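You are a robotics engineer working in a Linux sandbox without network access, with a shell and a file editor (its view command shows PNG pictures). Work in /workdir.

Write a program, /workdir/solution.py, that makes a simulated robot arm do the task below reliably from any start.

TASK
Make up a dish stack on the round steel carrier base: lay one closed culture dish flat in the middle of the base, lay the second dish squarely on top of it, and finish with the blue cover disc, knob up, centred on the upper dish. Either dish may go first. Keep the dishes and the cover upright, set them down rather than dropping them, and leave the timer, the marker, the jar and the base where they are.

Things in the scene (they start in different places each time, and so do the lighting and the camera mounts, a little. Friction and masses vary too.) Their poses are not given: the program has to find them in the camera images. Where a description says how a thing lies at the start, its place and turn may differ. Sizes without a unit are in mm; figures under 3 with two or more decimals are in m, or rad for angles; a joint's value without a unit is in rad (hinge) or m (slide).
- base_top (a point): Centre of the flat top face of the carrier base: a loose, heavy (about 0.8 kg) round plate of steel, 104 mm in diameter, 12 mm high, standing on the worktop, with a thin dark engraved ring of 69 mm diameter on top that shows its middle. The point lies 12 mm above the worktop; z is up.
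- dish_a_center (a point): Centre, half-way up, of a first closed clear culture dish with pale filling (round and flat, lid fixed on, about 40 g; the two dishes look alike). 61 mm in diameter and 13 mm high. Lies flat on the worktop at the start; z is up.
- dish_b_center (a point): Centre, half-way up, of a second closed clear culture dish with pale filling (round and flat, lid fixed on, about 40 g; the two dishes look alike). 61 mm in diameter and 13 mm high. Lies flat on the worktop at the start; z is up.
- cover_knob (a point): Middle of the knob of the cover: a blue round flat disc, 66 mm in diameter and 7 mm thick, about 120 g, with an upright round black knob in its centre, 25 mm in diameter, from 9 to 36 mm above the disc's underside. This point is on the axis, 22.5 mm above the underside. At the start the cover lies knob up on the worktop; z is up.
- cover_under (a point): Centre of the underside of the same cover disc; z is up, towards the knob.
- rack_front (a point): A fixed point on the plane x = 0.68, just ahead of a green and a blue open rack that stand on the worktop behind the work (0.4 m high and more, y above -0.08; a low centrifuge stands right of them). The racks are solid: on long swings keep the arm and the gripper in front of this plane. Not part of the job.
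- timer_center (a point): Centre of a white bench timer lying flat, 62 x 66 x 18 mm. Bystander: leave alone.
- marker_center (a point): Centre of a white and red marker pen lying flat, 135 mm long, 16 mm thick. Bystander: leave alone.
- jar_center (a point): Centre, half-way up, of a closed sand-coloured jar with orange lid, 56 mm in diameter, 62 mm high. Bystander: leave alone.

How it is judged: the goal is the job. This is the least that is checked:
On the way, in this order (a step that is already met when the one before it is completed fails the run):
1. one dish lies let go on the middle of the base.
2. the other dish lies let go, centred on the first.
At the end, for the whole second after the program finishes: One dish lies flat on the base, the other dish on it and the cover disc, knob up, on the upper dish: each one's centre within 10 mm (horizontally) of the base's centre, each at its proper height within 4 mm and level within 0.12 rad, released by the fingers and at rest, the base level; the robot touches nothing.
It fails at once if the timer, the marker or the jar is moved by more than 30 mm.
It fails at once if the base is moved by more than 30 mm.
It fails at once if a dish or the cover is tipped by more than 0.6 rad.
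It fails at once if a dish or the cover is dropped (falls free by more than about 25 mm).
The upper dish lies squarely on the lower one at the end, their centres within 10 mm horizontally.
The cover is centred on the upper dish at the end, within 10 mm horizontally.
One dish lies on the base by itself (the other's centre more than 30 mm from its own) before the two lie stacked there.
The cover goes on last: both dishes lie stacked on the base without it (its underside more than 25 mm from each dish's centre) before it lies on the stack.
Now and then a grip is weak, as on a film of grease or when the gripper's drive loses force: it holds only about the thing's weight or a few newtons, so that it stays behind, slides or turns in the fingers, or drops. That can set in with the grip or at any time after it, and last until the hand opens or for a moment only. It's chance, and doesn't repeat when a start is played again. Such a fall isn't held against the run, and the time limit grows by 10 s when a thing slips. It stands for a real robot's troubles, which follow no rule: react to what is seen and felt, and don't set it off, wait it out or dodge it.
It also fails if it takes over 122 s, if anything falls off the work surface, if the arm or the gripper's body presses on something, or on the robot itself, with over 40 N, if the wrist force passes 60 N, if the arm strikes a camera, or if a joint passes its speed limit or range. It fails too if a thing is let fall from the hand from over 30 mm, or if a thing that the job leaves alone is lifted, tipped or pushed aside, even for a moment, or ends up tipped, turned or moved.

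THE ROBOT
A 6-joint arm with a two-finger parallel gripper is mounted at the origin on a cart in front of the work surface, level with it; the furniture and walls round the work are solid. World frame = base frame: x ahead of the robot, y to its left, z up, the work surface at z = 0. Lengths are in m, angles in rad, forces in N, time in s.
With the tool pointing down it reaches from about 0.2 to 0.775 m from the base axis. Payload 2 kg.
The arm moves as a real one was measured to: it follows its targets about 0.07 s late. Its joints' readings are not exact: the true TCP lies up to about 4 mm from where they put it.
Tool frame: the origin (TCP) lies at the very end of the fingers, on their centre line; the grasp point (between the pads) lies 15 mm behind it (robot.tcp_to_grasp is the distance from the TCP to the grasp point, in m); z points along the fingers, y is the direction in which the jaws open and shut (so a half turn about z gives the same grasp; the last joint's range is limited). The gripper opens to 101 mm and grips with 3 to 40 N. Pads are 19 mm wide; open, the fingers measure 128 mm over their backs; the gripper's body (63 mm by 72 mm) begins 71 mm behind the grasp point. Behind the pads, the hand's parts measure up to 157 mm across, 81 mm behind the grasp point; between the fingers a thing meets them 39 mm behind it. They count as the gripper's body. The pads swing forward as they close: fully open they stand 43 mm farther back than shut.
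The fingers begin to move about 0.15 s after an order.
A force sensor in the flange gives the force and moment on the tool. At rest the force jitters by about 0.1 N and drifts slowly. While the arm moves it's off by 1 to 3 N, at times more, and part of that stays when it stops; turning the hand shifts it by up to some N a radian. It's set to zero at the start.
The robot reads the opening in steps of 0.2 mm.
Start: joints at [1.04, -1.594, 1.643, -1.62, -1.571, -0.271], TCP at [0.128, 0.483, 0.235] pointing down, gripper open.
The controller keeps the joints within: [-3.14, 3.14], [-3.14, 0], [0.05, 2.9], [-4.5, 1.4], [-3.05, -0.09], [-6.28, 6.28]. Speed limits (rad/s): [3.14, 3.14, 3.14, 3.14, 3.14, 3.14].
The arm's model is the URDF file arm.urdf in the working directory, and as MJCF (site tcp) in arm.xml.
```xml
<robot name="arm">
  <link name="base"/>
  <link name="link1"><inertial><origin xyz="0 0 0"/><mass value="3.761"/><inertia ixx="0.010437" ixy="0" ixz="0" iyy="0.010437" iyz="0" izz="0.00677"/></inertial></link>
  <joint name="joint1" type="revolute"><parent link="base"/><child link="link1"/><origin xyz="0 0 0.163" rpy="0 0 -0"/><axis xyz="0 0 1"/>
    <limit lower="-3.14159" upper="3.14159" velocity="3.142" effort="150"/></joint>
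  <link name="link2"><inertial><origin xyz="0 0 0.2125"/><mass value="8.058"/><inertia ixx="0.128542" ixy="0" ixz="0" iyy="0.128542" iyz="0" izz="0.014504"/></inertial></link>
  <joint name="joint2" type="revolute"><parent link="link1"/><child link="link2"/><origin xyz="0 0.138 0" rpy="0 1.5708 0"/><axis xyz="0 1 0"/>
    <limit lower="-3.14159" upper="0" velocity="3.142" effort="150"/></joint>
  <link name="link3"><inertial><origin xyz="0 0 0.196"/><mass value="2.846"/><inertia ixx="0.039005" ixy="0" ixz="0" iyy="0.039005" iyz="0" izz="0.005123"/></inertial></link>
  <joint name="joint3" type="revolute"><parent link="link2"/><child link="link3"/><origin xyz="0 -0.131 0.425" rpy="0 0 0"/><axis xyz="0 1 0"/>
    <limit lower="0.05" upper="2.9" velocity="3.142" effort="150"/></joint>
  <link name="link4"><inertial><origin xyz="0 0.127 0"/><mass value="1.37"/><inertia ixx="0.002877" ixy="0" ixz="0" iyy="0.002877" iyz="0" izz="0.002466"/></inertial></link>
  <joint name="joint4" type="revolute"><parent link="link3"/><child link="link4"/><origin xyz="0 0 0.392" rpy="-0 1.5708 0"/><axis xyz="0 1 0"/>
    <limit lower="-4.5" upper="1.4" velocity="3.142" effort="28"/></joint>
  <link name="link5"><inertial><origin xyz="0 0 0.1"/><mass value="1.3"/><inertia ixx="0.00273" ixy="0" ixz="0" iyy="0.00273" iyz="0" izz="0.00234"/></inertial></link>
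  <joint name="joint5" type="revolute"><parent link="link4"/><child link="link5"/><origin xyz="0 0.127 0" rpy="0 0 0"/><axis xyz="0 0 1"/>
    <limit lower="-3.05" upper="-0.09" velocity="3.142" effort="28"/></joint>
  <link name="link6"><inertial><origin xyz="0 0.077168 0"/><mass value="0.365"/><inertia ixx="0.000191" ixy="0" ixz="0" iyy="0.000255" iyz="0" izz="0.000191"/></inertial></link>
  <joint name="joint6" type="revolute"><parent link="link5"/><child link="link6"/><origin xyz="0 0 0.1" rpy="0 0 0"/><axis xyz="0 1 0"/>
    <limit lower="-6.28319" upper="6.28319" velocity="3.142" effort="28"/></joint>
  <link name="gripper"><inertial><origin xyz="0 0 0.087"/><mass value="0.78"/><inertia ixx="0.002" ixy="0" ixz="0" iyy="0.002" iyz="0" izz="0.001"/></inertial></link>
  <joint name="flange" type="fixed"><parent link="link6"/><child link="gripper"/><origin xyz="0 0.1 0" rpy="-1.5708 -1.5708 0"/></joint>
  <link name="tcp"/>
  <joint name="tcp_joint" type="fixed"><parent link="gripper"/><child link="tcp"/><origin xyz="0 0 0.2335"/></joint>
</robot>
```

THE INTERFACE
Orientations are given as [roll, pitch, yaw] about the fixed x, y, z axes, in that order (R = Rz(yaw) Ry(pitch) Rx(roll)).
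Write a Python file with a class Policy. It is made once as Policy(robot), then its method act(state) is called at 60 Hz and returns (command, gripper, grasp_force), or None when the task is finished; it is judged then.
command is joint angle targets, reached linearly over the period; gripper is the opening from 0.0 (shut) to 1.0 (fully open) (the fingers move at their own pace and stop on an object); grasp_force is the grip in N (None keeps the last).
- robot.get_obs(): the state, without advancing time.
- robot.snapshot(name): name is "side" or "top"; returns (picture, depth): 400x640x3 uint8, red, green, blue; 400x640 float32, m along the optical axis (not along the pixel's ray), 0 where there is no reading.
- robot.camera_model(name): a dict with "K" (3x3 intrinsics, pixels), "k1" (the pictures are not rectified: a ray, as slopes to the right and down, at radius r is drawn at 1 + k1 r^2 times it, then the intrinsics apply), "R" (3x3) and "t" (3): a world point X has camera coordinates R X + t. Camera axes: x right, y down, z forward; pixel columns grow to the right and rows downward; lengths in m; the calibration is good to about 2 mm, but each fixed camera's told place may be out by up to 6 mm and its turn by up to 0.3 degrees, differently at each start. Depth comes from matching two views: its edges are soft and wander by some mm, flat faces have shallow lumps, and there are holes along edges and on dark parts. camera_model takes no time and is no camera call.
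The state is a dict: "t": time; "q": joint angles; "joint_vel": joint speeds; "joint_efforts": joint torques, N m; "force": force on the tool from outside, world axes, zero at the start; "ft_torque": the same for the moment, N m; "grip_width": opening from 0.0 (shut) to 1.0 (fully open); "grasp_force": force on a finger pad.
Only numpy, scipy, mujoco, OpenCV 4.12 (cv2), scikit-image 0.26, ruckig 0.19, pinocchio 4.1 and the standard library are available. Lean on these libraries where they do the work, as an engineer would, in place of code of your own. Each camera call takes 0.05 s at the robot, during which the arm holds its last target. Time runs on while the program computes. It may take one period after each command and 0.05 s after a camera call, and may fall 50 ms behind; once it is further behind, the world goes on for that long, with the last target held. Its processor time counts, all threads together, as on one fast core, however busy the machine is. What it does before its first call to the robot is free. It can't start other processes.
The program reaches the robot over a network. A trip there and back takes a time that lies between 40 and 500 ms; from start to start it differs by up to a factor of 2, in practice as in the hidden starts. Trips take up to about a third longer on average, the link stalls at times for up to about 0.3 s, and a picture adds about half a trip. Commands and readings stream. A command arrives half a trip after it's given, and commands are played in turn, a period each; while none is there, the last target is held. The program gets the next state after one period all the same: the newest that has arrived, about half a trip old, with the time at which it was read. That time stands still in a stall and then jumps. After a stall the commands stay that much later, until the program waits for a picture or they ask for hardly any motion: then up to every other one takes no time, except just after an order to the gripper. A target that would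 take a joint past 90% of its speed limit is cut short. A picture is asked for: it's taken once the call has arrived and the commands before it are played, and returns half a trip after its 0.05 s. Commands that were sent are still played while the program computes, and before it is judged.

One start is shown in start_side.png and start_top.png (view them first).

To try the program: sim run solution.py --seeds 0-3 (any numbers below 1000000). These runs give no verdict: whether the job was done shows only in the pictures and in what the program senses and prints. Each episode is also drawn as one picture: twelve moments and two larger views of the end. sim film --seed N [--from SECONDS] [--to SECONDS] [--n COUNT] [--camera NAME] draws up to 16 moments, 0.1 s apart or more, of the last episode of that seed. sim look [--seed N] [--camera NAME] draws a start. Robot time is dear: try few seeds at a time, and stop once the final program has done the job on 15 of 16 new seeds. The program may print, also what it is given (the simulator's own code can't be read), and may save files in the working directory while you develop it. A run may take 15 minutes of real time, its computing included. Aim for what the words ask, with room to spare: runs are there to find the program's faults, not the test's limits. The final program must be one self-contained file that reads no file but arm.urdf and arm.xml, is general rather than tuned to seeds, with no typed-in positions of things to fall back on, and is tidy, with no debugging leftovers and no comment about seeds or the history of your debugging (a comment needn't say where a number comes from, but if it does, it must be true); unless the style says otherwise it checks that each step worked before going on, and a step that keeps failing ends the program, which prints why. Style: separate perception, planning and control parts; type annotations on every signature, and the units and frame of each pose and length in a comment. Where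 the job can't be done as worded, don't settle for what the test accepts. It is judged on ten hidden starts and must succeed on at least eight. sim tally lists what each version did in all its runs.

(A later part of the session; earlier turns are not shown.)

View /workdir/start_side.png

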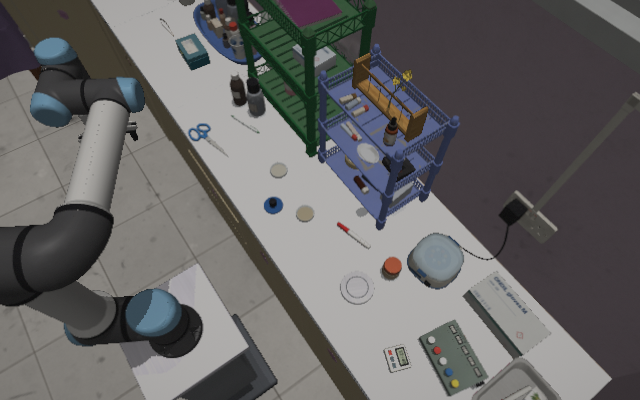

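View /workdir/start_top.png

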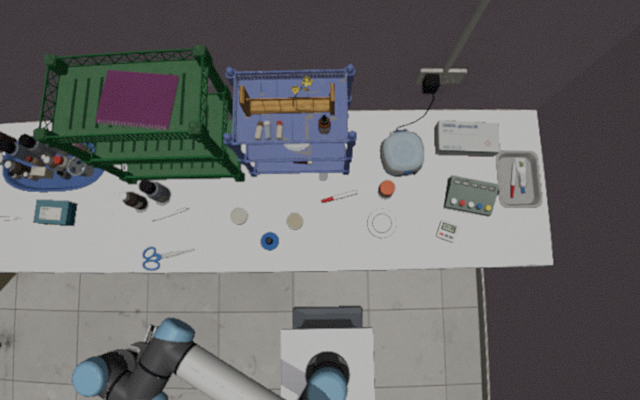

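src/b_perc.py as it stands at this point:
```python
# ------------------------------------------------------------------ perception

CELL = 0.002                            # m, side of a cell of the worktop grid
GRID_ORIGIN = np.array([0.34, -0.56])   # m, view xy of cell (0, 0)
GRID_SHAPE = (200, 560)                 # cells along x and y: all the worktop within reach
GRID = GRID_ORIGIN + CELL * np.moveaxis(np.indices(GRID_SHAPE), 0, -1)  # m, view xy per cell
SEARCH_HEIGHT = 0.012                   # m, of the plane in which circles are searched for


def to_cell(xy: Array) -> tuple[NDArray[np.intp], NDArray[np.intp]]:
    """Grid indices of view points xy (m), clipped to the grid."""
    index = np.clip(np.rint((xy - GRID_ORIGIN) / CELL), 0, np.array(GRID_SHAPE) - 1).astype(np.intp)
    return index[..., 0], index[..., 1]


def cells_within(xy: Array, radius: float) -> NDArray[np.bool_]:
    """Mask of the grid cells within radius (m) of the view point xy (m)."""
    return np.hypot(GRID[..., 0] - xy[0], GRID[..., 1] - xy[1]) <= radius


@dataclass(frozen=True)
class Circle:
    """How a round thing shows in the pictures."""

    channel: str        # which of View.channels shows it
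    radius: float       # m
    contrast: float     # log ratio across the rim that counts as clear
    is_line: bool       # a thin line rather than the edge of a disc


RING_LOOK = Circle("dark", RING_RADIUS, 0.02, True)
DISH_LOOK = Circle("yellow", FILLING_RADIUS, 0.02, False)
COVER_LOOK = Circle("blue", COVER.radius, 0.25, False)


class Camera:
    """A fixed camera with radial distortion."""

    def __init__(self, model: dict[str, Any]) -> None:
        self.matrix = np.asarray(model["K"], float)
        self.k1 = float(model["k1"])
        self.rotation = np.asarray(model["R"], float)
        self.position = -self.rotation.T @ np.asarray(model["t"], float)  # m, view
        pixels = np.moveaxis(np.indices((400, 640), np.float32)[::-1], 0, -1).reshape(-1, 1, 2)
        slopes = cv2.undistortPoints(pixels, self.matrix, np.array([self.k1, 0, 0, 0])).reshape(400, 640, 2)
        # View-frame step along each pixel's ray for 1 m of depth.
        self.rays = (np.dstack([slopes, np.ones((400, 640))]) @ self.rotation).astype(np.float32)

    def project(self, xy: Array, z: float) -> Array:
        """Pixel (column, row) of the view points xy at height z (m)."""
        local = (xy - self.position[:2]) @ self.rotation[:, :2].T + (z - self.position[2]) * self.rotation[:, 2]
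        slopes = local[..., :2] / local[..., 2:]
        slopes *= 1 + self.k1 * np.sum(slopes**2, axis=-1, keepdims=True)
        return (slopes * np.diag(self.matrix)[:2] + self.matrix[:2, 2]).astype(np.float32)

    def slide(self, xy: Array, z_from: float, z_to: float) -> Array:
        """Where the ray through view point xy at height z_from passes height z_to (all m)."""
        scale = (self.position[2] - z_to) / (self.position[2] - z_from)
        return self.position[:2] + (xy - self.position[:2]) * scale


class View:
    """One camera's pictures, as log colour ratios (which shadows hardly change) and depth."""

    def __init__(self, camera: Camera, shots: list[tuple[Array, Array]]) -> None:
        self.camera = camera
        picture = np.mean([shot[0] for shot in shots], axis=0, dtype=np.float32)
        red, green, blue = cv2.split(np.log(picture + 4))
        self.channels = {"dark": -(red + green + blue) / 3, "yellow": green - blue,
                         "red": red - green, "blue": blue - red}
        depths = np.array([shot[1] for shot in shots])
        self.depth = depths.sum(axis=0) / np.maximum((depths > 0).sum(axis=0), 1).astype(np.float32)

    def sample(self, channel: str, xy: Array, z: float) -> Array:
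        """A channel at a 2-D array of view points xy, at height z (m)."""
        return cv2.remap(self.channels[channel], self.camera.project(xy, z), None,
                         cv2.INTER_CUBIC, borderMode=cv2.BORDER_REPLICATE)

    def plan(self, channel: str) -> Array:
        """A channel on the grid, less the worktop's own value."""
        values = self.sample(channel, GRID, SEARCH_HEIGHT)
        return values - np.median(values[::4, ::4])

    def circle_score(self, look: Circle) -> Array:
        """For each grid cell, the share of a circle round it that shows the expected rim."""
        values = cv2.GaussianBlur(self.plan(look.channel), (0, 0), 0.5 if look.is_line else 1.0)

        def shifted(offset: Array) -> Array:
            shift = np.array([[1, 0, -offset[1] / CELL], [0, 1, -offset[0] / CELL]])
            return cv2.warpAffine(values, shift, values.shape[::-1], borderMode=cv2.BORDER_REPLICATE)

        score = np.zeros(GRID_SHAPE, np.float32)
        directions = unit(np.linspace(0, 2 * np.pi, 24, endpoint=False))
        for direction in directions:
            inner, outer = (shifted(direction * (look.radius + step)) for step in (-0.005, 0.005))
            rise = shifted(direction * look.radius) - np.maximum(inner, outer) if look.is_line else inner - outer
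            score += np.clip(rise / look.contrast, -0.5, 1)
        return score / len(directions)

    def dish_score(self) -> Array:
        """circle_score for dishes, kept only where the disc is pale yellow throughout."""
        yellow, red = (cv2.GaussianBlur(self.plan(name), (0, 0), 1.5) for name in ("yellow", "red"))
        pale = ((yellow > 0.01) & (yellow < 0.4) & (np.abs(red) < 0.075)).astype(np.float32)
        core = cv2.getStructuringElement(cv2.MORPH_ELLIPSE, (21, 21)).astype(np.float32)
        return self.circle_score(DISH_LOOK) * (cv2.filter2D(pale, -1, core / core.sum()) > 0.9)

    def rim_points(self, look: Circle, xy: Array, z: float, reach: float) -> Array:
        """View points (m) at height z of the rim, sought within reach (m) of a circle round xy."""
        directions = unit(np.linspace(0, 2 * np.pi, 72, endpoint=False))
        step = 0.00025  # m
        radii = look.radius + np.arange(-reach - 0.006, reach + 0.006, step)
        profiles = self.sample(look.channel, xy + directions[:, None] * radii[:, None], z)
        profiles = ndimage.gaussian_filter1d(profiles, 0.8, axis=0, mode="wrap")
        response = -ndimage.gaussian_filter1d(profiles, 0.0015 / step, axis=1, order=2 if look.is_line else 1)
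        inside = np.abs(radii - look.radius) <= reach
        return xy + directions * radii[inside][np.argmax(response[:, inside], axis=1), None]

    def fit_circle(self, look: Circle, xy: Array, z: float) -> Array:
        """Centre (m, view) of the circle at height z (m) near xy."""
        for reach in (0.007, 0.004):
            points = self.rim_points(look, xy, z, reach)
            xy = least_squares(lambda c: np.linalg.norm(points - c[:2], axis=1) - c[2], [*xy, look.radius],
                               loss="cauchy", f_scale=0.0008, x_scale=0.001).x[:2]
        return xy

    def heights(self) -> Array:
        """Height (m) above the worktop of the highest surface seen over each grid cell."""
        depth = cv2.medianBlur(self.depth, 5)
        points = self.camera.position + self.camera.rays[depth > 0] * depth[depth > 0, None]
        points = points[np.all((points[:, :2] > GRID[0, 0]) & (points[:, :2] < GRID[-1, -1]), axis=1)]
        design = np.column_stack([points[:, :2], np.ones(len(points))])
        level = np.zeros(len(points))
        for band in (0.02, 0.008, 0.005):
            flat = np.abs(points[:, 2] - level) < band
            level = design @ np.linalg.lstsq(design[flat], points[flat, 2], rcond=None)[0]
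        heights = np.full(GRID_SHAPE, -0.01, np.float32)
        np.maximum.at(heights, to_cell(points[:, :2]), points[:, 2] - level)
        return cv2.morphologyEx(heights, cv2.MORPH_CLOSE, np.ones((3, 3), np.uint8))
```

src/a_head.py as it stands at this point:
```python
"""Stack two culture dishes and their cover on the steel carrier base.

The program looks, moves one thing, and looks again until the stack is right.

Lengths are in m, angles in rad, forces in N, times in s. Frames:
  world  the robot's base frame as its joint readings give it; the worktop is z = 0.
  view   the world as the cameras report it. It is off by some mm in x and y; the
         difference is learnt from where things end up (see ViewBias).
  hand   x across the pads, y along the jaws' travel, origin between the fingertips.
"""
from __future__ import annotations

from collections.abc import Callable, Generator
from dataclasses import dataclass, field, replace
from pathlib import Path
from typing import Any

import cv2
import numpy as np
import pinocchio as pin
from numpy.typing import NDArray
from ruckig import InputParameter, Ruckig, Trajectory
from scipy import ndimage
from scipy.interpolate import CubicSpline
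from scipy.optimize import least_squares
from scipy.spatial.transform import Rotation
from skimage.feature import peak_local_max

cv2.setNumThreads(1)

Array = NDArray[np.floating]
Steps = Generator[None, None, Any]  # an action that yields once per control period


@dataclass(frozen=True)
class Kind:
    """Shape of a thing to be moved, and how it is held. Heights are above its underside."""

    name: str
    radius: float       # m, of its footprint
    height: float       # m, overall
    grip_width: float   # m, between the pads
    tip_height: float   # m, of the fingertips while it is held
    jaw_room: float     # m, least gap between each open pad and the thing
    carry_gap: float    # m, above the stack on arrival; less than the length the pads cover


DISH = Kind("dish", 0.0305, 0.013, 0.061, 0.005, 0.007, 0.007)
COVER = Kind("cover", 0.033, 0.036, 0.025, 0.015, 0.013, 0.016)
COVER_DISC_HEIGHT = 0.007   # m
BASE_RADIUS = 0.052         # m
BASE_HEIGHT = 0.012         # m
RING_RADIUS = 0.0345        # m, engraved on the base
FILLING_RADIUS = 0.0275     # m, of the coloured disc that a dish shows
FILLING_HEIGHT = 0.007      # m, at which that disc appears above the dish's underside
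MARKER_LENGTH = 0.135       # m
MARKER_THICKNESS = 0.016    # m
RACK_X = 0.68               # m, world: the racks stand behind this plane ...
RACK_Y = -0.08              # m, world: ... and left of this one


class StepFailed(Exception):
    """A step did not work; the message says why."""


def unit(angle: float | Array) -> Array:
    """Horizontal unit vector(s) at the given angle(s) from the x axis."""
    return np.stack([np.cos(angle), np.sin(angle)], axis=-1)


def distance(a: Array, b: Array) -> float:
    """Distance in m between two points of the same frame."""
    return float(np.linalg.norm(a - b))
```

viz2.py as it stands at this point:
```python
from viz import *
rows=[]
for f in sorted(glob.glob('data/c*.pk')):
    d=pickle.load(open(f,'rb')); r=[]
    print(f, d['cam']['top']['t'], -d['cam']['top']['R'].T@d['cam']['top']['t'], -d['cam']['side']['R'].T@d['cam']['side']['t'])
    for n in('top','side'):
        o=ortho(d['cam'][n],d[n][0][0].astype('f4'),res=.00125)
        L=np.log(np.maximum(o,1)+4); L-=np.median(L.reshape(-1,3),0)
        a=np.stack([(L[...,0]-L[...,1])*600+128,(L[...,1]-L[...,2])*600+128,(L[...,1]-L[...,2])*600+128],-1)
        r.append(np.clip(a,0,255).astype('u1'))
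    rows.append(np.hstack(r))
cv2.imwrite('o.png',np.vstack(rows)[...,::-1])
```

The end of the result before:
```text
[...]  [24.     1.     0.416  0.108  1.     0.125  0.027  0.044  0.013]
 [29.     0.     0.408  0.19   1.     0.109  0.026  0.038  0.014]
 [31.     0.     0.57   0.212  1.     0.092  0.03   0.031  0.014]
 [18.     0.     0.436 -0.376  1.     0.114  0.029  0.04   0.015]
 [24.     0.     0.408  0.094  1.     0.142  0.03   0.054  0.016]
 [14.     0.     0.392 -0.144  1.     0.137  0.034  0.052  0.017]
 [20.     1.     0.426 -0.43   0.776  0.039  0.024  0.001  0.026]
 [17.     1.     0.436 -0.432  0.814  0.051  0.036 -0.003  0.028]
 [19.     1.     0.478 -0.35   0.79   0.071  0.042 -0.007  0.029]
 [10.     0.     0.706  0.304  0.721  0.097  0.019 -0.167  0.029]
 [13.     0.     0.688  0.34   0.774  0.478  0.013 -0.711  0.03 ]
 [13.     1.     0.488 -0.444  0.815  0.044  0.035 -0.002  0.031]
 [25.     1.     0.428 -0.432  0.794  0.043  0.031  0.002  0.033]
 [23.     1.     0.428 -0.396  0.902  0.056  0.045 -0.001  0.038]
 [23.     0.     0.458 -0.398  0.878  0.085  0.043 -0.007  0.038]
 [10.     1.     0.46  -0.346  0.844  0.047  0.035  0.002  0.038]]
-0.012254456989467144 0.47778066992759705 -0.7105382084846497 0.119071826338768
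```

```bash
cd /workdir; python - <<'E'
s=open('src/b_perc.py').read()
a=s.index('    def dish_score'); b=s.index('    def rim_points')
s=s[:a]+'''    def dish_score(self) -> Array:
        """circle_score for dishes, kept only where the disc has a filling's hue throughout."""
        off_hue = cv2.GaussianBlur(self.plan("red") - FILLING_HUE * self.plan("yellow"), (0, 0), 1.0)
        core = cv2.getStructuringElement(cv2.MORPH_ELLIPSE, (21, 21)).astype(np.float32)
        mean, square = (cv2.filter2D(values, -1, core / core.sum()) for values in (off_hue, off_hue**2))
        return self.circle_score(DISH_LOOK) * ((np.abs(mean) < 0.09) & (square - mean**2 < 0.016**2))

'''+s[b:]
s=s.replace('DISH_LOOK = Circle("yellow", FILLING_RADIUS, 0.02, False)','DISH_LOOK = Circle("yellow", FILLING_RADIUS, 0.015, False)')
s=s.replace('COVER_LOOK = Circle("blue", COVER.radius, 0.25, False)','COVER_LOOK = Circle("blue", COVER.radius - 0.002, 0.25, False)\nFILLING_HUE = 0.42  # log(red / green) over log(green / blue) of a filling, against the worktop')
s=s.replace('np.array([0.34, -0.56])','np.array([0.32, -0.56])')
s=s.replace('''        heights = np.full(GRID_SHAPE, -0.01, np.float32)''','''        heights = np.full(GRID_SHAPE, NO_SURFACE, np.float32)''')
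s=s.replace('''searched for
''','''searched for
NO_SURFACE = -0.012                     # m, height given to cells where nothing is seen
''',1)
open('src/b_perc.py','w').write(s)
h=open('src/a_head.py').read()
h=h.replace('''MARKER_LENGTH = 0.135       # m
MARKER_THICKNESS = 0.016    # m
''','''LOW_BYSTANDER = 0.018       # m, height of the timer; the marker is a little lower
''')
open('src/a_head.py','w').write(h)
E
cat > src/c_scene.py <<'E'
@dataclass(frozen=True, eq=False)
class Thing:
    """A dish or the cover, where it lies."""

    kind: Kind
    xy: Array   # m, view: middle of its underside
    z: float    # m: height of that point
    tilt: Array = field(default_factory=lambda: np.zeros(2))  # horizontal part of its unit axis

    def overlaps(self, xy: Array, radius: float) -> bool:
        """Whether its footprint reaches clearly into the disc of this radius (m) at view xy (m)."""
        return distance(self.xy, xy) < self.kind.radius + radius - 0.003


@dataclass(frozen=True, eq=False)
class Scene:
    """What one look shows."""

    base: Array                         # m, view xy of the base's centre
    things: tuple[Thing, Thing, Thing]  # in stacking order: lower dish, upper dish, cover
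    clutter: Array                      # m, height per grid cell of everything else
    void: NDArray[np.bool_]             # grid cells beyond the worktop's edge


def come_to_rest(kind: Kind, xy: Array, base: Array, dishes: list[Thing]) -> Thing:
    """A thing at view xy (m), lying or leaning on the worktop, the base or the given dishes."""
    thing = Thing(kind, xy, 0.0)
    supports = [(base, BASE_RADIUS, BASE_HEIGHT)] + [(d.xy, DISH.radius, d.z + DISH.height) for d in dishes]
    for centre, radius, top in supports:
        offset = distance(xy, centre)
        if top <= thing.z or not thing.overlaps(centre, radius):
            continue
        if offset < radius:
            thing = Thing(kind, xy, top)
        else:
            slope = (top - thing.z) / (offset - radius + kind.radius)
            thing = Thing(kind, xy, thing.z + slope * kind.radius, min(slope, 0.5) * (xy - centre) / offset)
    return thing


class Observer:
    """Turns pictures from the two cameras into a Scene. The arm must be out of the way."""

    def __init__(self, robot: Any) -> None:
        self.robot = robot
        self.cameras = {name: Camera(robot.camera_model(name)) for name in ("top", "side")}
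        self.base: Array | None = None  # m, view xy
        self.views: list[View] = []

    def look(self, last: Scene | None, moved: Thing | None) -> Scene:
        """The scene now, given the last one and the thing of it that has been handled since."""
        count = 2 if self.base is None else 1
        self.views = [View(camera, [self.robot.snapshot(name) for _ in range(count)])
                      for name, camera in self.cameras.items()]
        if self.base is None:
            self.base = self._find_base()
        top, side = (view.heights() for view in self.views)
        highest = np.maximum(top, side)
        heights = np.where((highest > 0.025) | (np.minimum(top, side) <= NO_SURFACE), highest, (top + side) / 2)

        covers = self._sightings([view.circle_score(COVER_LOOK) for view in self.views], 1, 0.7)
        if not covers:
            raise StepFailed("the cover is not to be seen")
        dishes = list(last.things[:2]) if last else []
        cover = self._locate(COVER, covers[0], dishes)
        if not (dishes and cover.overlaps(dishes[1].xy, DISH.radius) and cover.z > dishes[1].z):
            dishes = self._find_dishes(heights, next((d for d in dishes if d is not moved), None))
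            cover = self._locate(COVER, covers[0], dishes)
        elif not cover.tilt.any() and abs(self._parallax_error(cover)) > 0.008:
            raise StepFailed("the cover does not lie at the height of the stack")
        things = (dishes[0], dishes[1], cover)
        void = ndimage.binary_opening(heights <= NO_SURFACE, np.ones((5, 5)), border_value=1)
        return Scene(self.base, things, self._clutter(heights, things), void)

    def _sightings(self, scores: list[Array], count: int, least: float) -> list[list[Array]]:
        """The best circles that both views show: for each, one view point (m) per view, at SEARCH_HEIGHT."""
        top, side = (cv2.GaussianBlur(score, (0, 0), 0.7) for score in scores)
        slack = 0.026  # m, for parallax and the cameras' disagreement
        size = 2 * round(slack / CELL) + 1
        both = (top + cv2.dilate(side, cv2.getStructuringElement(cv2.MORPH_ELLIPSE, (size, size)))) / 2
        both[top < 0.3] = 0
        found = []
        for peak in peak_local_max(both, min_distance=9, threshold_abs=least, num_peaks=count, exclude_border=False):
            xy = GRID[tuple(peak)]
            match = np.argmax(np.where(cells_within(xy, slack + CELL), side, -1))
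            found.append([xy, GRID.reshape(-1, 2)[match]])
        return found

    def _fit(self, look: Circle, sighting: list[Array], z: float) -> list[Array]:
        """Each view's centre (m, view) for a sighted circle that lies at height z (m)."""
        return [view.fit_circle(look, view.camera.slide(xy, SEARCH_HEIGHT, z), z)
                for view, xy in zip(self.views, sighting)]

    def _find_base(self) -> Array:
        """View xy (m) of the base's ring. Shifts the cameras so that they agree on it."""
        rings = self._sightings([view.circle_score(RING_LOOK) for view in self.views], 1, 0.45)
        if not rings:
            raise StepFailed("the base is not to be seen")
        centres = self._fit(RING_LOOK, rings[0], BASE_HEIGHT)
        middle = np.mean(centres, axis=0)
        for view, centre in zip(self.views, centres):
            view.camera.position[:2] += middle - centre
        return middle

    def _locate(self, kind: Kind, sighting: list[Array], below: list[Thing]) -> Thing:
        """Pose of a sighted thing; its height follows from what lies under it."""
        look, rise = (DISH_LOOK, FILLING_HEIGHT) if kind is DISH else (COVER_LOOK, COVER_DISC_HEIGHT / 2)
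        thing = come_to_rest(kind, sighting[0], self.base, below)
        for _ in range(2):
            top, side = self._fit(look, sighting, thing.z + rise)
            xy = (top + side) / 2 if distance(top, side) < 0.008 else top
            thing = come_to_rest(kind, xy, self.base, below)
        return thing

    def _parallax_error(self, cover: Thing) -> float:
        """By how much (m) the two views put the cover higher than it is taken to be."""
        z = cover.z + COVER_DISC_HEIGHT / 2
        top, side = (view.fit_circle(COVER_LOOK, cover.xy, z) for view in self.views)
        top_run, side_run = (view.camera.slide(cover.xy, z, z + 1) for view in self.views)
        run = top_run - side_run
        return float((side - top) @ run / (run @ run))

    def _find_dishes(self, heights: Array, unmoved: Thing | None) -> list[Thing]:
        """Both dishes: first the lower one, or else the one nearer the base."""
        raised = cv2.blur(heights, (15, 15)) > 0.004
        raised = cv2.dilate(raised.astype(np.uint8), np.ones((9, 9), np.uint8))
        sightings = self._sightings([view.dish_score() * raised for view in self.views], 2, 0.55)
        dishes = [self._locate(DISH, sighting, []) for sighting in sightings]
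        if len(dishes) == 2 and not dishes[0].overlaps(dishes[1].xy, DISH.radius):
            return sorted(dishes, key=lambda dish: distance(dish.xy, self.base))
        if unmoved is not None and len(dishes) == 2:
            lower = int(np.argmin([distance(dish.xy, unmoved.xy) for dish in dishes]))
            return [dishes[lower], self._locate(DISH, sightings[1 - lower], [dishes[lower]])]
        if unmoved is not None and dishes and dishes[0].overlaps(unmoved.xy, DISH.radius):
            level = np.median(heights[cells_within(unmoved.xy, 0.018)])
            if level > unmoved.z + 1.5 * DISH.height - 0.001:
                return [unmoved, self._locate_on_dish(sightings[0], unmoved)]
        raise StepFailed(f"only {len(dishes)} of the two dishes can be told apart")

    def _locate_on_dish(self, sighting: list[Array], lower: Thing) -> Thing:
        """Pose of a dish that lies on another, from the outline that the two make together."""
        z = lower.z + DISH.height + FILLING_HEIGHT
        outlines = [view.rim_points(DISH_LOOK, view.camera.slide(xy, SEARCH_HEIGHT, z), z, 0.012)
                    for view, xy in zip(self.views, sighting)]
        behind = [view.camera.slide(lower.xy, z - DISH.height, z) for view in self.views]

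        def misfit(xy: Array) -> Array:
            return np.concatenate([
                np.minimum(np.linalg.norm(points - xy, axis=1), np.linalg.norm(points - centre, axis=1))
                for points, centre in zip(outlines, behind)]) - FILLING_RADIUS

        starts = [lower.xy, *(lower.xy + 0.008 * unit(np.arange(4) * np.pi / 2))]
        fits = [least_squares(misfit, start, loss="cauchy", f_scale=0.001, x_scale=0.001) for start in starts]
        return come_to_rest(DISH, min(fits, key=lambda fit: fit.cost).x, self.base, [lower])

    def _clutter(self, heights: Array, things: tuple[Thing, ...]) -> Array:
        """Generous heights (m) per grid cell of all but the base, the dishes and the cover."""
        red = np.minimum(*(view.plan("red") for view in self.views)) > 0.3  # the marker's thin cap
        solid = (heights > 0.0065) | red
        for xy, radius in [(self.base, BASE_RADIUS)] + [(thing.xy, thing.kind.radius) for thing in things]:
            solid &= ~cells_within(xy, radius + 0.007)
        labels, _ = ndimage.label(solid)
        solid &= np.bincount(labels.ravel())[labels] * CELL**2 > 0.012**2
        clutter = np.where(solid, np.maximum(heights + 0.003, LOW_BYSTANDER), 0).astype(np.float32)
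        clutter = cv2.dilate(clutter, np.ones((3, 3), np.uint8))
        clutter[(GRID[..., 0] >= RACK_X) & (GRID[..., 1] > RACK_Y)] = 1.0
        return clutter


class ViewBias:
    """Kalman estimate of world xy less view xy, near the base.

    Closing jaws centre a round thing along their travel, but not across it. So where a
    thing ends up is linear in the estimate's error, and one move with a turn shows all of it.
    """

    def __init__(self) -> None:
        self.offset = np.zeros(2)               # m
        self.covariance = 0.005**2 * np.eye(2)  # m^2

    @property
    def spread(self) -> float:
        """Largest standard deviation of the estimate, m."""
        return float(np.sqrt(np.linalg.eigvalsh(self.covariance)[-1]))

    def update(self, miss: Array, pick_yaw: float, place_yaw: float, travel: float) -> None:
        """Learn from a thing carried over travel (m) that is seen at miss (m, view) from its goal."""
        across_pick, across_place = unit(pick_yaw), unit(place_yaw)
        effect = np.outer(across_place, across_pick) - np.eye(2)
        noise = 0.0008**2 * np.eye(2) + (0.0005 + 0.004 * travel) ** 2 * np.outer(across_place, across_place)
        expected = effect @ self.covariance @ effect.T + noise
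        if miss @ np.linalg.solve(expected, miss) > 16:  # more likely a slip than a camera error
            self.covariance += 0.002**2 * np.eye(2)
            return
        gain = self.covariance @ effect.T @ np.linalg.inv(expected)
        self.offset += gain @ miss
        self.covariance += 0.0003**2 * np.eye(2) - gain @ effect @ self.covariance


E
cat > src/d_plan.py <<'E'
# -------------------------------------------------------------------- planning

AIM_TOLERANCE = 0.0035      # m, off centre, beyond which a thing is set down again
KEEP_TOLERANCE = 0.007      # m, the same for a thing that is built on, or when time is short
AMPLE_ROOM = 0.018          # m, between hand and obstacles; more is no better
LEAN = 0.12                 # rad, about the jaws' axis: takes the wrist away from the racks
EASY_YAW = 0.6              # rad, world: grasps stay within a quarter turn of it


@dataclass(frozen=True, eq=False)
class Job:
    """Move a thing so that the middle of its underside is at xy (m, view) and height z (m)."""

    thing: Thing
    xy: Array
    z: float
    level: int  # place in the stack that this serves: 0 lower dish, 1 upper dish, 2 cover


@dataclass(frozen=True, eq=False)
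class Plan:
    """How a job is done. Yaws are those of the hand's x axis, world."""

    job: Job
    pick_yaw: float     # rad
    place_yaw: float    # rad
    lean: float         # rad
    opening: float      # m, between the pads on the way down
    cautious: bool      # the fingers might land on something, so feel the way down
    route: Array        # m, view xy of the fingertips from pick to place, shape (n, 2)
    carry_z: float      # m, height of the thing's underside on the route


class Obstacles:
    """Distances from the hand to everything but the thing being moved."""

    def __init__(self, scene: Scene, moving: Thing) -> None:
        self.heights = scene.clutter.copy()  # m, per grid cell
        for thing in scene.things:
            if thing is not moving and thing.kind is COVER:
                self._add(thing.xy, COVER.radius, thing.z + COVER_DISC_HEIGHT)
                self._add(thing.xy, COVER.grip_width / 2, thing.z + COVER.height)
            elif thing is not moving:
                self._add(thing.xy, DISH.radius, thing.z + DISH.height)
        # Distance (m) to the nearest place where a slipping thing should not land.
        self.hazard_distance = self._distances((self.heights > 0) | scene.void)
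        self._add(scene.base, BASE_RADIUS, BASE_HEIGHT)
        self._by_level: dict[int, Array] = {}

    def _add(self, xy: Array, radius: float, top: float) -> None:
        self.heights = np.where(cells_within(xy, radius), np.maximum(self.heights, top), self.heights)

    @staticmethod
    def _distances(blocked: NDArray[np.bool_]) -> Array:
        return CELL * cv2.distanceTransform((~blocked).astype(np.uint8), cv2.DIST_L2, 5)

    def room(self, xy: Array, z: float) -> Array:
        """Distance (m) from view points xy (m) to the nearest obstacle that comes close to height z (m)."""
        level = max(round(z * 1000) - 4, 1)  # mm
        if level not in self._by_level:
            self._by_level[level] = self._distances(self.heights > level / 1000)
        return self._by_level[level][to_cell(xy)]

    def hand_room(self, xy: Array, z: float, yaw: Array, lean: float, opening: float) -> Array:
        """Least gap (m) round a hand whose fingertips are at view xy and height z (m), opening (m) apart."""
        # Upright cylinders that enclose the hand: hand y, radius, and height above the tips, all m.
        parts = [(0.0, 0.048, 0.06), (0.0, 0.055, 0.2)]
        for side in (-1, 1):
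            parts += [(side * (opening / 2 + 0.007), 0.012, 0.0), (side * (opening / 2 + 0.012), 0.02, 0.02)]
        across, along = unit(yaw), unit(yaw + np.pi / 2)
        return np.min([self.room(xy + y * along + height * np.sin(lean) * across, z + height) - radius
                       for y, radius, height in parts], axis=0)


def next_job(scene: Scene, settled: int) -> Job | None:
    """The next move, or None if the stack stands. The lowest `settled` levels are judged leniently."""
    below, z = scene.base, BASE_HEIGHT
    for level, thing in enumerate(scene.things):
        tolerance = KEEP_TOLERANCE if level < settled else AIM_TOLERANCE
        off_centre = max(distance(thing.xy, scene.base), distance(thing.xy, below))
        if off_centre > tolerance or abs(thing.z - z) > 0.002:
            goal = (scene.base + below) / 2
            for other in reversed(scene.things[level + 1:]):
                if other.overlaps(thing.xy, thing.kind.radius) or other.overlaps(goal, thing.kind.radius):
                    return Job(other, free_spot(scene, other), 0.0, level)
            return Job(thing, goal, z, level)
        below, z = thing.xy, z + thing.kind.height
    return None


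def free_spot(scene: Scene, thing: Thing) -> Array:
    """View xy (m) of a clear place on the worktop near the base, to put a thing aside."""
    from_base = np.linalg.norm(GRID - scene.base, axis=-1)
    clear = (Obstacles(scene, thing).hazard_distance > 0.07) & (from_base > BASE_RADIUS + 0.07)
    if not clear.any():
        raise StepFailed(f"there is no place to put the {thing.kind.name} aside")
    return GRID[clear][np.argmin(from_base[clear])]


def grip_point(thing: Thing) -> Array:
    """View xy (m) of the middle of the part that the pads hold."""
    return thing.xy + thing.tilt * (thing.kind.tip_height + thing.kind.height) / 2


def plan_job(scene: Scene, job: Job, spread: float) -> Plan:
    """Choose grasp and route. spread (m) is the uncertainty of the cameras' offset."""
    thing, kind = job.thing, job.thing.kind
    obstacles = Obstacles(scene, thing)
    opening = kind.grip_width + 2 * (kind.jaw_room + 1.5 * min(spread, 0.005))
    uncalibrated = spread > 0.003
    picks = EASY_YAW + np.linspace(-np.pi / 2, np.pi / 2, 37)[:, None]
    turns = np.linspace(-np.pi / 2, np.pi / 2, 37)[None, :]
    wanted_turn = np.pi / 2 if uncalibrated else 0.0  # see ViewBias
    crosswise = np.abs(unit(picks + np.pi / 2) @ thing.tilt)  # a leaning thing is held by its level diameter

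    options = []
    for lean in (0.0, -LEAN, LEAN):
        pick_room = obstacles.hand_room(grip_point(thing), thing.z + kind.tip_height, picks, lean, opening)
        place_room = obstacles.hand_room(job.xy, job.z + kind.tip_height, picks + turns, lean, opening)
        cost = (-np.minimum(pick_room, AMPLE_ROOM) - np.minimum(place_room, AMPLE_ROOM) + 0.2 * crosswise
                + 0.003 * np.abs(np.abs(turns) - wanted_turn) + 0.001 * np.abs(picks - EASY_YAW) + 0.04 * abs(lean))
        i, j = np.unravel_index(np.argmin(cost), cost.shape)
        options.append((cost[i, j], picks[i, 0], picks[i, 0] + turns[0, j], lean, pick_room[i, 0], place_room[i, j]))
    _, pick_yaw, place_yaw, lean, pick_room, place_room = min(options)
    leaning = bool(thing.tilt.any())
    if place_room < -0.004 or (pick_room < -0.004 and not leaning):
        raise StepFailed(f"there is no room for the fingers beside the {kind.name}")

    route, carry_z = plan_route(obstacles, job, pick_yaw, place_yaw, lean)
    cautious = leaning or pick_room < 0.006 or (uncalibrated and kind is DISH)
    return Plan(job, pick_yaw, place_yaw, lean, opening, cautious, route, carry_z)


def plan_route(obstacles: Obstacles, job: Job, pick_yaw: float, place_yaw: float, lean: float) -> tuple[Array, float]:
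    """A low, level curve round the other things: view xy points (m) and the underside's height (m)."""
    kind = job.thing.kind
    start = grip_point(job.thing)
    chord = job.xy - start
    sideways = np.array([-chord[1], chord[0]]) * min(1.0, 0.3 / max(np.linalg.norm(chord), 1e-6))
    handles = np.array([ahead * chord + aside * sideways
                        for ahead in (0.1, 0.33) for aside in np.linspace(-0.8, 0.8, 11)])
    s = np.linspace(0, 1, 40)[:, None]
    first, second = (start + handles)[:, None, None], (job.xy - handles)[None, :, None]
    curves = (1 - s)**3 * start + 3 * s * (1 - s)**2 * first + 3 * s**2 * (1 - s) * second + s**3 * job.xy
    curves = curves.reshape(-1, len(s), 2)
    yaws = np.linspace(pick_yaw, place_yaw, len(s))
    risk = np.clip(1 - (obstacles.hazard_distance[to_cell(curves)] - kind.radius) / 0.03, 0, 2)
    cost = np.sum(np.linalg.norm(np.diff(curves, axis=1), axis=2) * (1 + 3 * risk[:, 1:]), axis=1)

    hanging = kind.radius * float(np.linalg.norm(job.thing.tilt))
    lowest = max(job.z, job.thing.z) + kind.carry_gap + hanging
    for z in lowest + np.arange(0, 0.09, 0.01):
        room = np.minimum(obstacles.room(curves, z - hanging) - kind.radius,
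                          obstacles.hand_room(curves, z + kind.tip_height, yaws, lean, kind.grip_width))
        needed = min(0.012, room[0, 0] - CELL, room[0, -1] - CELL)
        free = room.min(axis=1) >= max(needed, 0.0)
        if free.any():
            return curves[free][np.argmin(cost[free])], float(z)
    raise StepFailed(f"there is no free route for the {kind.name}")


E
cat > src/e_ctrl.py <<'E'
# --------------------------------------------------------------------- control

PERIOD = 1 / 60             # s
FULL_OPENING = 0.101        # m
JOINT_SPEED = 2.0           # rad/s
JOINT_ACCELERATION = 6.0    # rad/s^2
FREE_PACE = (0.6, 1.6)      # m/s and m/s^2 of the empty hand
CARRY_PACE = (0.3, 0.7)     # m/s and m/s^2 with a thing in the hand
TRAVEL_HEIGHT = 0.11        # m, of the fingertips: above the jar and the finished stack
GRIP_FORCE = 12.0           # N
SQUEEZE = 0.007             # m, by which the jaws are told to close past the thing
CONTACT_FORCE = 4.0         # N
CREEP_LEAD = 0.001          # m, by which a command may lead the reading; contact gives some 30 N a mm
CREEP_GAP = 0.007           # m, from which a thing is lowered by feel


def setback(opening: float) -> float:
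    """How far (m) the fingertips stand behind the TCP at an opening (m): they swing on an arc."""
    link, inset = 0.055, 0.0032  # m, fitted to touches on the worktop
    return float(np.sqrt(link**2 - inset**2) - np.sqrt(link**2 - (opening / 2 + inset) ** 2))


@dataclass(frozen=True, eq=False)
class Pose:
    """A TCP pose, fingers down."""

    position: Array  # m, world
    yaw: float       # rad, of the hand's x axis
    lean: float      # rad, of the wrist towards the hand's x axis

    @staticmethod
    def of_tips(xy: Array, z: float, yaw: float, lean: float, opening: float) -> Pose:
        """The pose that puts the fingertips, opening (m) apart, at world xy and height z (m)."""
        backwards = np.append(np.sin(lean) * unit(yaw), np.cos(lean))
        return Pose(np.append(xy, z) - setback(opening) * backwards, yaw, lean)

    def raised(self, by: float) -> Pose:
        """The same pose, `by` (m) higher."""
        return replace(self, position=self.position + [0, 0, by])

    def towards(self, other: Pose, share: float) -> Pose:
        """The pose at a share (0 to 1) of the straight way to another."""
        return Pose(self.position + share * (other.position - self.position),
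                    self.yaw + share * (other.yaw - self.yaw), self.lean + share * (other.lean - self.lean))


class Kinematics:
    """Forward and inverse kinematics of the TCP."""

    def __init__(self) -> None:
        beside = Path(__file__).with_name("arm.urdf")
        self.model = pin.buildModelFromUrdf(str(beside) if beside.exists() else "arm.urdf")
        self.data = self.model.createData()
        self.tcp = self.model.getFrameId("tcp")

    def _placement(self, q: Array) -> pin.SE3:
        pin.framesForwardKinematics(self.model, self.data, q)
        return self.data.oMf[self.tcp]

    def pose(self, q: Array) -> Pose:
        """World pose of the TCP at joint angles q (rad)."""
        placement = self._placement(q)
        _, lean, yaw = Rotation.from_matrix(placement.rotation).as_euler("xyz")
        return Pose(placement.translation.copy(), yaw, lean)

    def joints(self, pose: Pose, q: Array) -> Array:
        """Joint angles (rad) for a world pose, near q (rad)."""
        goal = pin.SE3(pin.rpy.rpyToMatrix(np.pi, pose.lean, pose.yaw), pose.position)
        for _ in range(30):
            error = pin.log6(self._placement(q).actInv(goal)).vector
            if np.abs(error).max() < 1e-6:
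                if np.all((q > self.model.lowerPositionLimit) & (q < self.model.upperPositionLimit)):
                    return q
                break
            q = q + np.linalg.solve(pin.computeFrameJacobian(self.model, self.data, q, self.tcp), error)
        raise StepFailed(f"the arm cannot reach {pose.position.round(3)}")


class Arm:
    """Motions of arm and gripper. Each sets q and opening, then yields for one period."""

    def __init__(self, kinematics: Kinematics, state: dict[str, Any]) -> None:
        self.kinematics = kinematics
        self.state = state                      # the newest reading
        self.q = np.array(state["q"], float)    # rad, commanded
        self.pose = kinematics.pose(self.q)     # world, commanded
        self.opening = FULL_OPENING             # m, commanded

    @property
    def width(self) -> float:
        """The opening as read, m."""
        return float(self.state["grip_width"]) * FULL_OPENING

    @property
    def position(self) -> Array:
        """The TCP as read, m, world."""
        return self.kinematics.pose(np.asarray(self.state["q"], float)).position

    def command(self, pose: Pose) -> None:
        """Make a world pose close to the present one the target."""
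        self.q, self.pose = self.kinematics.joints(pose, self.q), pose

    def wait(self, duration: float, until: Callable[[], bool] = lambda: False) -> Steps:
        """Hold still for a duration (s) or until a condition is met; returns whether it was."""
        for _ in range(round(duration / PERIOD)):
            if until():
                return True
            yield
        return until()

    def settle(self) -> Steps:
        """Wait until the readings show the arm at its target."""
        if not (yield from self.wait(2.5, lambda: distance(self.position, self.pose.position) < 0.0004)):
            raise StepFailed("the arm does not arrive at its target")

    def follow(self, poses: list[Pose], pace: tuple[float, float]) -> Steps:
        """Pass smoothly through world poses, the first being the present one."""
        joints = [self.q]
        for pose in poses[1:]:
            joints.append(self.kinematics.joints(pose, joints[-1]))
        count = len(poses) - 1
        length = max(count * np.linalg.norm(np.diff([p.position for p in poses], axis=0), axis=1).max(), 1e-3)
        sweep = max(count * np.abs(np.diff(joints, axis=0)).max(), 1e-3)
        timing = InputParameter(1)
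        timing.current_position, timing.target_position = [0.0], [1.0]
        timing.max_velocity = [min(pace[0] / length, JOINT_SPEED / sweep)]
        timing.max_acceleration = [min(pace[1] / length, JOINT_ACCELERATION / sweep)]
        timing.max_jerk = [8 * timing.max_acceleration[0]]
        trajectory = Trajectory(1)
        Ruckig(1).calculate(timing, trajectory)
        path = CubicSpline(np.linspace(0, 1, len(poses)), joints)
        for t in np.arange(PERIOD, trajectory.duration + PERIOD, PERIOD):
            self.q = path(trajectory.at_time(min(t, trajectory.duration))[0][0])
            yield
        self.pose = poses[-1]

    def move(self, pose: Pose, pace: tuple[float, float]) -> Steps:
        """Go straight to a world pose."""
        yield from self.follow([self.pose.towards(pose, share) for share in np.linspace(0, 1, 25)], pace)

    def creep_down(self, pose: Pose, go_on: Callable[[], bool] = lambda: True) -> Steps:
        """Feel the way straight down to a world pose; returns whether something was touched.

        The command never leads the reading by more than CREEP_LEAD, which bounds the
        force of a contact however late the readings come.
        """
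        yield from self.settle()
        forces = []
        for _ in range(6):
            forces.append(self.state["force"][2])
            yield
        unloaded, floor, pressed = np.mean(forces), pose.position[2], 0
        for _ in range(round(12 / PERIOD)):
            read, commanded = self.position[2], self.pose.position[2]
            pressed = pressed + 1 if self.state["force"][2] - unloaded > CONTACT_FORCE else 0
            if pressed >= 2 or not go_on():
                self.command(self.pose.raised(read - commanded))
                return pressed >= 2
            if read < floor + 0.0004:
                return False
            lower = max(floor, read - CREEP_LEAD, commanded - 0.01 * PERIOD)
            self.command(self.pose.raised(min(lower - commanded, 0.0)))
            yield
        raise StepFailed("the arm does not come down")


class Handler:
    """Carries out plans with the arm."""

    def __init__(self, arm: Arm) -> None:
        self.arm = arm
        self.lookout = arm.pose  # world: the start pose, which hides the work from neither camera

    def transfer(self, plan: Plan, offset: Array) -> Steps:
        """Pick a thing up and set it down; offset (m) is world xy less view xy."""
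        yield from self._grasp(plan, offset)
        yield from self._carry(plan, offset)
        yield from self._set_down(plan, offset)

    def withdraw(self) -> Steps:
        """Go up and out of the cameras' view."""
        arm = self.arm
        rise = TRAVEL_HEIGHT - arm.pose.position[2] - setback(arm.width)
        if rise > 0:
            yield from arm.move(arm.pose.raised(rise), FREE_PACE)
        yield from arm.move(replace(self.lookout, yaw=arm.pose.yaw), FREE_PACE)

    def _holding(self) -> bool:
        """Whether something still keeps the jaws from closing as far as they are told to."""
        return self.arm.width > self.arm.opening + 0.001

    def _release(self, kind: Kind) -> Steps:
        arm = self.arm
        arm.opening = kind.grip_width + 2 * kind.jaw_room + 0.004
        if not (yield from arm.wait(2.5, lambda: arm.width > arm.opening - 0.002)):
            raise StepFailed("the gripper does not open")

    def _grasp(self, plan: Plan, offset: Array) -> Steps:
        arm, thing = self.arm, plan.job.thing
        kind = thing.kind
        tip_z = thing.z + kind.tip_height

        def tips_at(z: float, opening: float) -> Pose:
            return Pose.of_tips(plan.route[0] + offset, z, plan.pick_yaw, plan.lean, opening)

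        arm.opening = plan.opening
        yield from arm.move(tips_at(TRAVEL_HEIGHT, plan.opening), FREE_PACE)
        if abs(arm.width - plan.opening) > 0.002:
            raise StepFailed("the gripper does not open")
        open_z = tip_z + 0.002
        if plan.cautious:
            top = thing.z + kind.height + kind.radius * float(np.linalg.norm(thing.tilt))
            yield from arm.move(tips_at(top + 0.006, plan.opening), FREE_PACE)
            if (yield from arm.creep_down(tips_at(open_z, plan.opening))):
                raise StepFailed(f"a finger landed on something beside the {kind.name}")
        else:
            yield from arm.move(tips_at(open_z, plan.opening), FREE_PACE)
            yield from arm.wait(0.1)

        # The arm rises as the fingers swing forward, so that their tips stay low but off the ground.
        for share in 0.5 - 0.5 * np.cos(np.linspace(0, np.pi, 50)):
            arm.opening = plan.opening + share * (kind.grip_width - plan.opening)
            arm.command(tips_at(open_z + share * (tip_z - open_z), arm.opening))
            yield
        arm.opening = kind.grip_width - SQUEEZE
        gripped = yield from arm.wait(1.5, lambda: arm.state["grasp_force"] > 0.7 * GRIP_FORCE)
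        if not gripped or abs(arm.width - kind.grip_width) > 0.003:
            why = f"no firm grip on the {kind.name}: {arm.width * 1000:.1f} mm, {arm.state['grasp_force']:.1f} N"
            yield from self._release(kind)
            raise StepFailed(why)

    def _carry(self, plan: Plan, offset: Array) -> Steps:
        arm, kind = self.arm, plan.job.thing.kind
        yaws = np.linspace(plan.pick_yaw, plan.place_yaw, len(plan.route))
        poses = [Pose.of_tips(xy + offset, plan.carry_z + kind.tip_height, yaw, plan.lean, kind.grip_width)
                 for xy, yaw in zip(plan.route, yaws)]
        yield from arm.move(poses[0], CARRY_PACE)
        yield from arm.settle()
        yield from self._check_hold(kind, "as it was lifted")
        yield from arm.follow(poses, CARRY_PACE)
        yield from arm.settle()
        yield from self._check_hold(kind, "on the way")

    def _set_down(self, plan: Plan, offset: Array) -> Steps:
        arm, job = self.arm, plan.job
        kind = job.thing.kind
        down = Pose.of_tips(job.xy + offset, job.z + kind.tip_height, plan.place_yaw, plan.lean, kind.grip_width)
        # If the thing slipped out here, the fingertips would meet its top at about the gap that
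        # the pads cover. That stretch is taken by feel, like the last few mm.
        touched = False
        if plan.carry_z > job.z + kind.carry_gap + 0.001:
            safe_gap = kind.height - kind.tip_height + 0.008
            if plan.carry_z > job.z + safe_gap:
                yield from arm.move(down.raised(safe_gap), CARRY_PACE)
            touched = yield from arm.creep_down(down.raised(kind.carry_gap), self._holding)
        if not touched and self._holding():
            if kind.carry_gap > CREEP_GAP:
                yield from arm.move(down.raised(CREEP_GAP), CARRY_PACE)
            yield from arm.creep_down(down.raised(-0.0025), self._holding)
        yield from self._check_hold(kind, "as it was lowered")
        yield from self._release(kind)

    def _check_hold(self, kind: Kind, when: str) -> Steps:
        if not self._holding():
            yield from self._release(kind)
            raise StepFailed(f"the {kind.name} slipped out {when}")


# ---------------------------------------------------------------------- policy

TIME_LIMIT = 122.0      # s
MOVE_TIME = 20.0        # s, to allow for one move and the look after it
MOST_MOVES = 5          # for one level of the stack
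MOST_LOOKS = 3          # in a row that make no sense
LEVEL_NAMES = ("the lower dish", "the upper dish", "the cover")


class Policy:
    """Looks, moves the lowest thing that is not in its place, and looks again."""

    def __init__(self, robot: Any) -> None:
        self.kinematics = Kinematics()
        self.observer = Observer(robot)
        self.bias = ViewBias()
        self.arm: Arm | None = None
        self.steps = self._run()

    def act(self, state: dict[str, Any]) -> tuple[Array, float, float] | None:
        """One period: joint targets (rad), opening (0 to 1) and grip force (N), or None at the end."""
        if self.arm is None:
            self.arm = Arm(self.kinematics, state)
        self.arm.state = state
        try:
            next(self.steps)
        except StopIteration:
            return None
        except StepFailed as failure:
            self._report(f"giving up: {failure}")
            return None
        return self.arm.q, self.arm.opening / FULL_OPENING, GRIP_FORCE

    def _report(self, text: str) -> None:
        print(f"{self.arm.state['t']:5.1f} s  {text}")

    def _look(self, last: Scene | None, moved: Thing | None) -> Steps:
        """Returns the scene; see Observer.look."""
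        for _ in range(MOST_LOOKS):
            try:
                scene = self.observer.look(last, moved)
            except StepFailed as failure:
                self._report(str(failure))
                yield from self.arm.wait(0.3)
            else:
                yield from self.arm.wait(0.05)
                return scene
        raise StepFailed("the pictures do not show where everything is")

    def _run(self) -> Steps:
        handler = Handler(self.arm)
        moves = [0, 0, 0]   # made for each level
        settled = 0         # levels that are not worth perfecting any more
        scene = yield from self._look(None, None)
        while (job := next_job(scene, settled)) is not None:
            if moves[job.level] >= MOST_MOVES:
                raise StepFailed(f"{LEVEL_NAMES[job.level]} is not in place after {MOST_MOVES} tries")
            moves[job.level] += 1
            plan = plan_job(scene, job, self.bias.spread)
            try:
                yield from handler.transfer(plan, self.bias.offset)
                delivered = True
            except StepFailed as failure:
                self._report(str(failure))
                delivered = False
            yield from handler.withdraw()
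            scene = yield from self._look(scene, job.thing)
            if delivered:
                self._learn(scene, plan)
            hurry = self.arm.state["t"] + MOVE_TIME * (3 - job.level) > TIME_LIMIT - MOVE_TIME / 2
            settled = job.level + 1 if hurry or moves[job.level] >= 3 else job.level
        offsets = ", ".join(f"{distance(thing.xy, scene.base) * 1000:.1f}" for thing in scene.things)
        self._report(f"the stack stands; seen {offsets} mm off the base's centre, from the bottom up")

    def _learn(self, scene: Scene, plan: Plan) -> None:
        """Refine the cameras' offset from where the thing just set down is seen."""
        job = plan.job
        placed = min((thing for thing in scene.things if thing.kind is job.thing.kind),
                     key=lambda thing: distance(thing.xy, job.xy) + 10 * abs(thing.z - job.z))
        miss = placed.xy - job.xy
        self._report(f"the {placed.kind.name} lies {np.linalg.norm(miss) * 1000:.1f} mm from where it was meant to")
        if not job.thing.tilt.any():
            self.bias.update(miss, plan.pick_yaw, plan.place_yaw, distance(job.thing.xy, job.xy))
E
cat > build.sh <<'E'
cat src/[a-e]_*.py > solution.py
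cat solution.py dbg_tail.py > dbg.py
E
cat > dbg_tail.py <<'E'

import pickle, os, time
_P=Policy; _plan=plan_job; _creep=Arm.creep_down
def plan_job(scene,job,spread):
    p=_plan(scene,job,spread)
    print('   PLAN',job.thing.kind.name,(job.thing.xy*1e3).round(1),round(job.thing.z*1e3,1),job.thing.tilt.round(2),'->',(job.xy*1e3).round(1),round(job.z*1e3),'yaw %.2f %.2f lean %.2f open %.0f caut %d carry %.0f spread %.1f'%(p.pick_yaw,p.place_yaw,p.lean,p.opening*1e3,p.cautious,p.carry_z*1e3,spread*1e3),'b',(POL.bias.offset*1e3).round(1))
    return p
def creep(self,pose,*a):
    t=self.state['t']; r=yield from _creep(self,pose,*a)
    print('     creep %.1f-%.1f touched %s above floor %.1f w %.1f F %.1f'%(t,self.state['t'],r,(self.position[2]-pose.position[2])*1e3,self.width*1e3,self.state['grasp_force'])); return r
Arm.creep_down=creep
class Rec:
    def __init__(s,r): s.r=r; s.shots=[]; s.cam={n:r.camera_model(n) for n in('top','side')}
    def camera_model(s,n): return s.r.camera_model(n)
    def snapshot(s,n):
        x=s.r.snapshot(n); s.shots.append((n,x)); return x
class Policy(_P):
    def __init__(s,r):
        global POL; POL=s
        s.rec=Rec(r); super().__init__(s.rec); s.log=[]
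    def act(s,st):
        try: o=super().act(st)
        except Exception:
            import traceback; print(traceback.format_exc()); o=None
        s.log.append((st['t'],*s.arm.position,*st['force'],s.arm.width,st['grasp_force'],s.arm.opening))
        if o is None:
            f='data/r%d_%d.pk'%(time.time()%1e6,os.getpid()); print(f)
            pickle.dump(dict(cam=s.rec.cam,shots=s.rec.shots,log=np.array(s.log)),open(f,'wb'))
        return o
E
sh build.sh; cat > t3.py <<'E'
from solution import *
import pickle,glob,time
class R:
    def __init__(s,d): s.d=d; s.i=0
    def camera_model(s,n): return s.d['cam'][n]
    def snapshot(s,n): s.i+=1; return s.d[n][s.i%4]
out=[]
for f in sorted(glob.glob('data/c*.pk')):
    o=Observer(R(pickle.load(open(f,'rb')))); t=time.process_time(); sc=o.look(None,None); t1=time.process_time()
    im=cv2.applyColorMap(np.clip(sc.clutter/.07*255,0,255).astype('u1'),cv2.COLORMAP_JET); im[sc.void]=0
    px=lambda p:tuple(int(v) for v in to_cell(p)[::-1])
    cv2.circle(im,px(sc.base),26,(255,255,255))
    for i,th in enumerate(sc.things):
        p=plan_job(sc,Job(th,sc.base,.012+.013*i,i),.005 if i==0 else .001)
        print(f,th.xy.round(4),th.z,'%.2f %.2f %.2f'%(p.pick_yaw,p.place_yaw,p.lean),p.cautious,p.carry_z)
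        cv2.circle(im,px(th.xy),15,(255,255,255)); cv2.polylines(im,[np.array([px(x) for x in p.route])],False,(0,255,255))
        u=unit(p.pick_yaw+np.pi/2)*(p.opening/2+.014); cv2.line(im,px(th.xy-u),px(th.xy+u),(0,255,0),2)
    print(t1-t,time.process_time()-t1); out.append(im[::-1,::-1])
cv2.imwrite('h.png',np.vstack([np.hstack(out[i:i+2]) for i in(0,2,4)]))
E
python t3.py
```

View /workdir/h.png

```text
data/c0_940.pk [0.5366 0.3522] 0.0 0.60 -0.97 0.00 True 0.019
data/c0_940.pk [ 0.5606 -0.3413] 0.0 0.60 0.60 0.00 False 0.032
data/c0_940.pk [0.4428 0.029 ] 0.0 0.60 0.60 0.00 False 0.054
0.627337295 0.08381712100000005
data/c1_942.pk [0.523  0.2747] 0.0 0.60 -0.97 0.00 True 0.019
data/c1_942.pk [ 0.477  -0.3794] 0.0 0.60 0.60 0.00 False 0.032
data/c1_942.pk [0.5964 0.395 ] 0.0 0.60 0.60 0.00 False 0.054
0.413846237 0.061969457000000006
data/c2_941.pk [0.5262 0.4374] 0.0 0.60 -0.97 0.00 True 0.019
data/c2_941.pk [ 0.4921 -0.1298] 0.0 0.60 0.60 0.00 False 0.032
data/c2_941.pk [0.5761 0.009 ] 0.0 0.60 0.60 0.00 False 0.054
0.5260062460000001 0.07434635399999978
data/c3_937.pk [0.559  0.3179] 0.0 0.60 -0.97 0.00 True 0.019
data/c3_937.pk [0.6052 0.0784] 0.0 0.60 0.60 0.00 False 0.032
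data/c3_937.pk [ 0.4223 -0.1643] 0.0 0.60 0.60 0.00 False 0.054
0.4037643659999999 0.061291171000000144
data/c4_973.pk [ 0.5068 -0.2979] 0.0 0.86 -0.71 0.00 True 0.028999999999999998
data/c4_973.pk [0.5814 0.3152] 0.0 0.60 0.60 0.00 False 0.032
data/c4_973.pk [0.473 0.125] 0.0 0.60 0.60 0.00 False 0.054
0.41142866700000047 0.0674554969999992
data/c5_976.pk [0.4097 0.1204] 0.0 0.60 -0.97 0.00 True 0.019
data/c5_976.pk [ 0.6326 -0.0761] 0.0 -0.45 -0.45 -0.12 True 0.032
data/c5_976.pk [ 0.4115 -0.0803] 0.0 0.60 0.60 0.00 False 0.054
0.4166007710000006 0.06483847099999984
```

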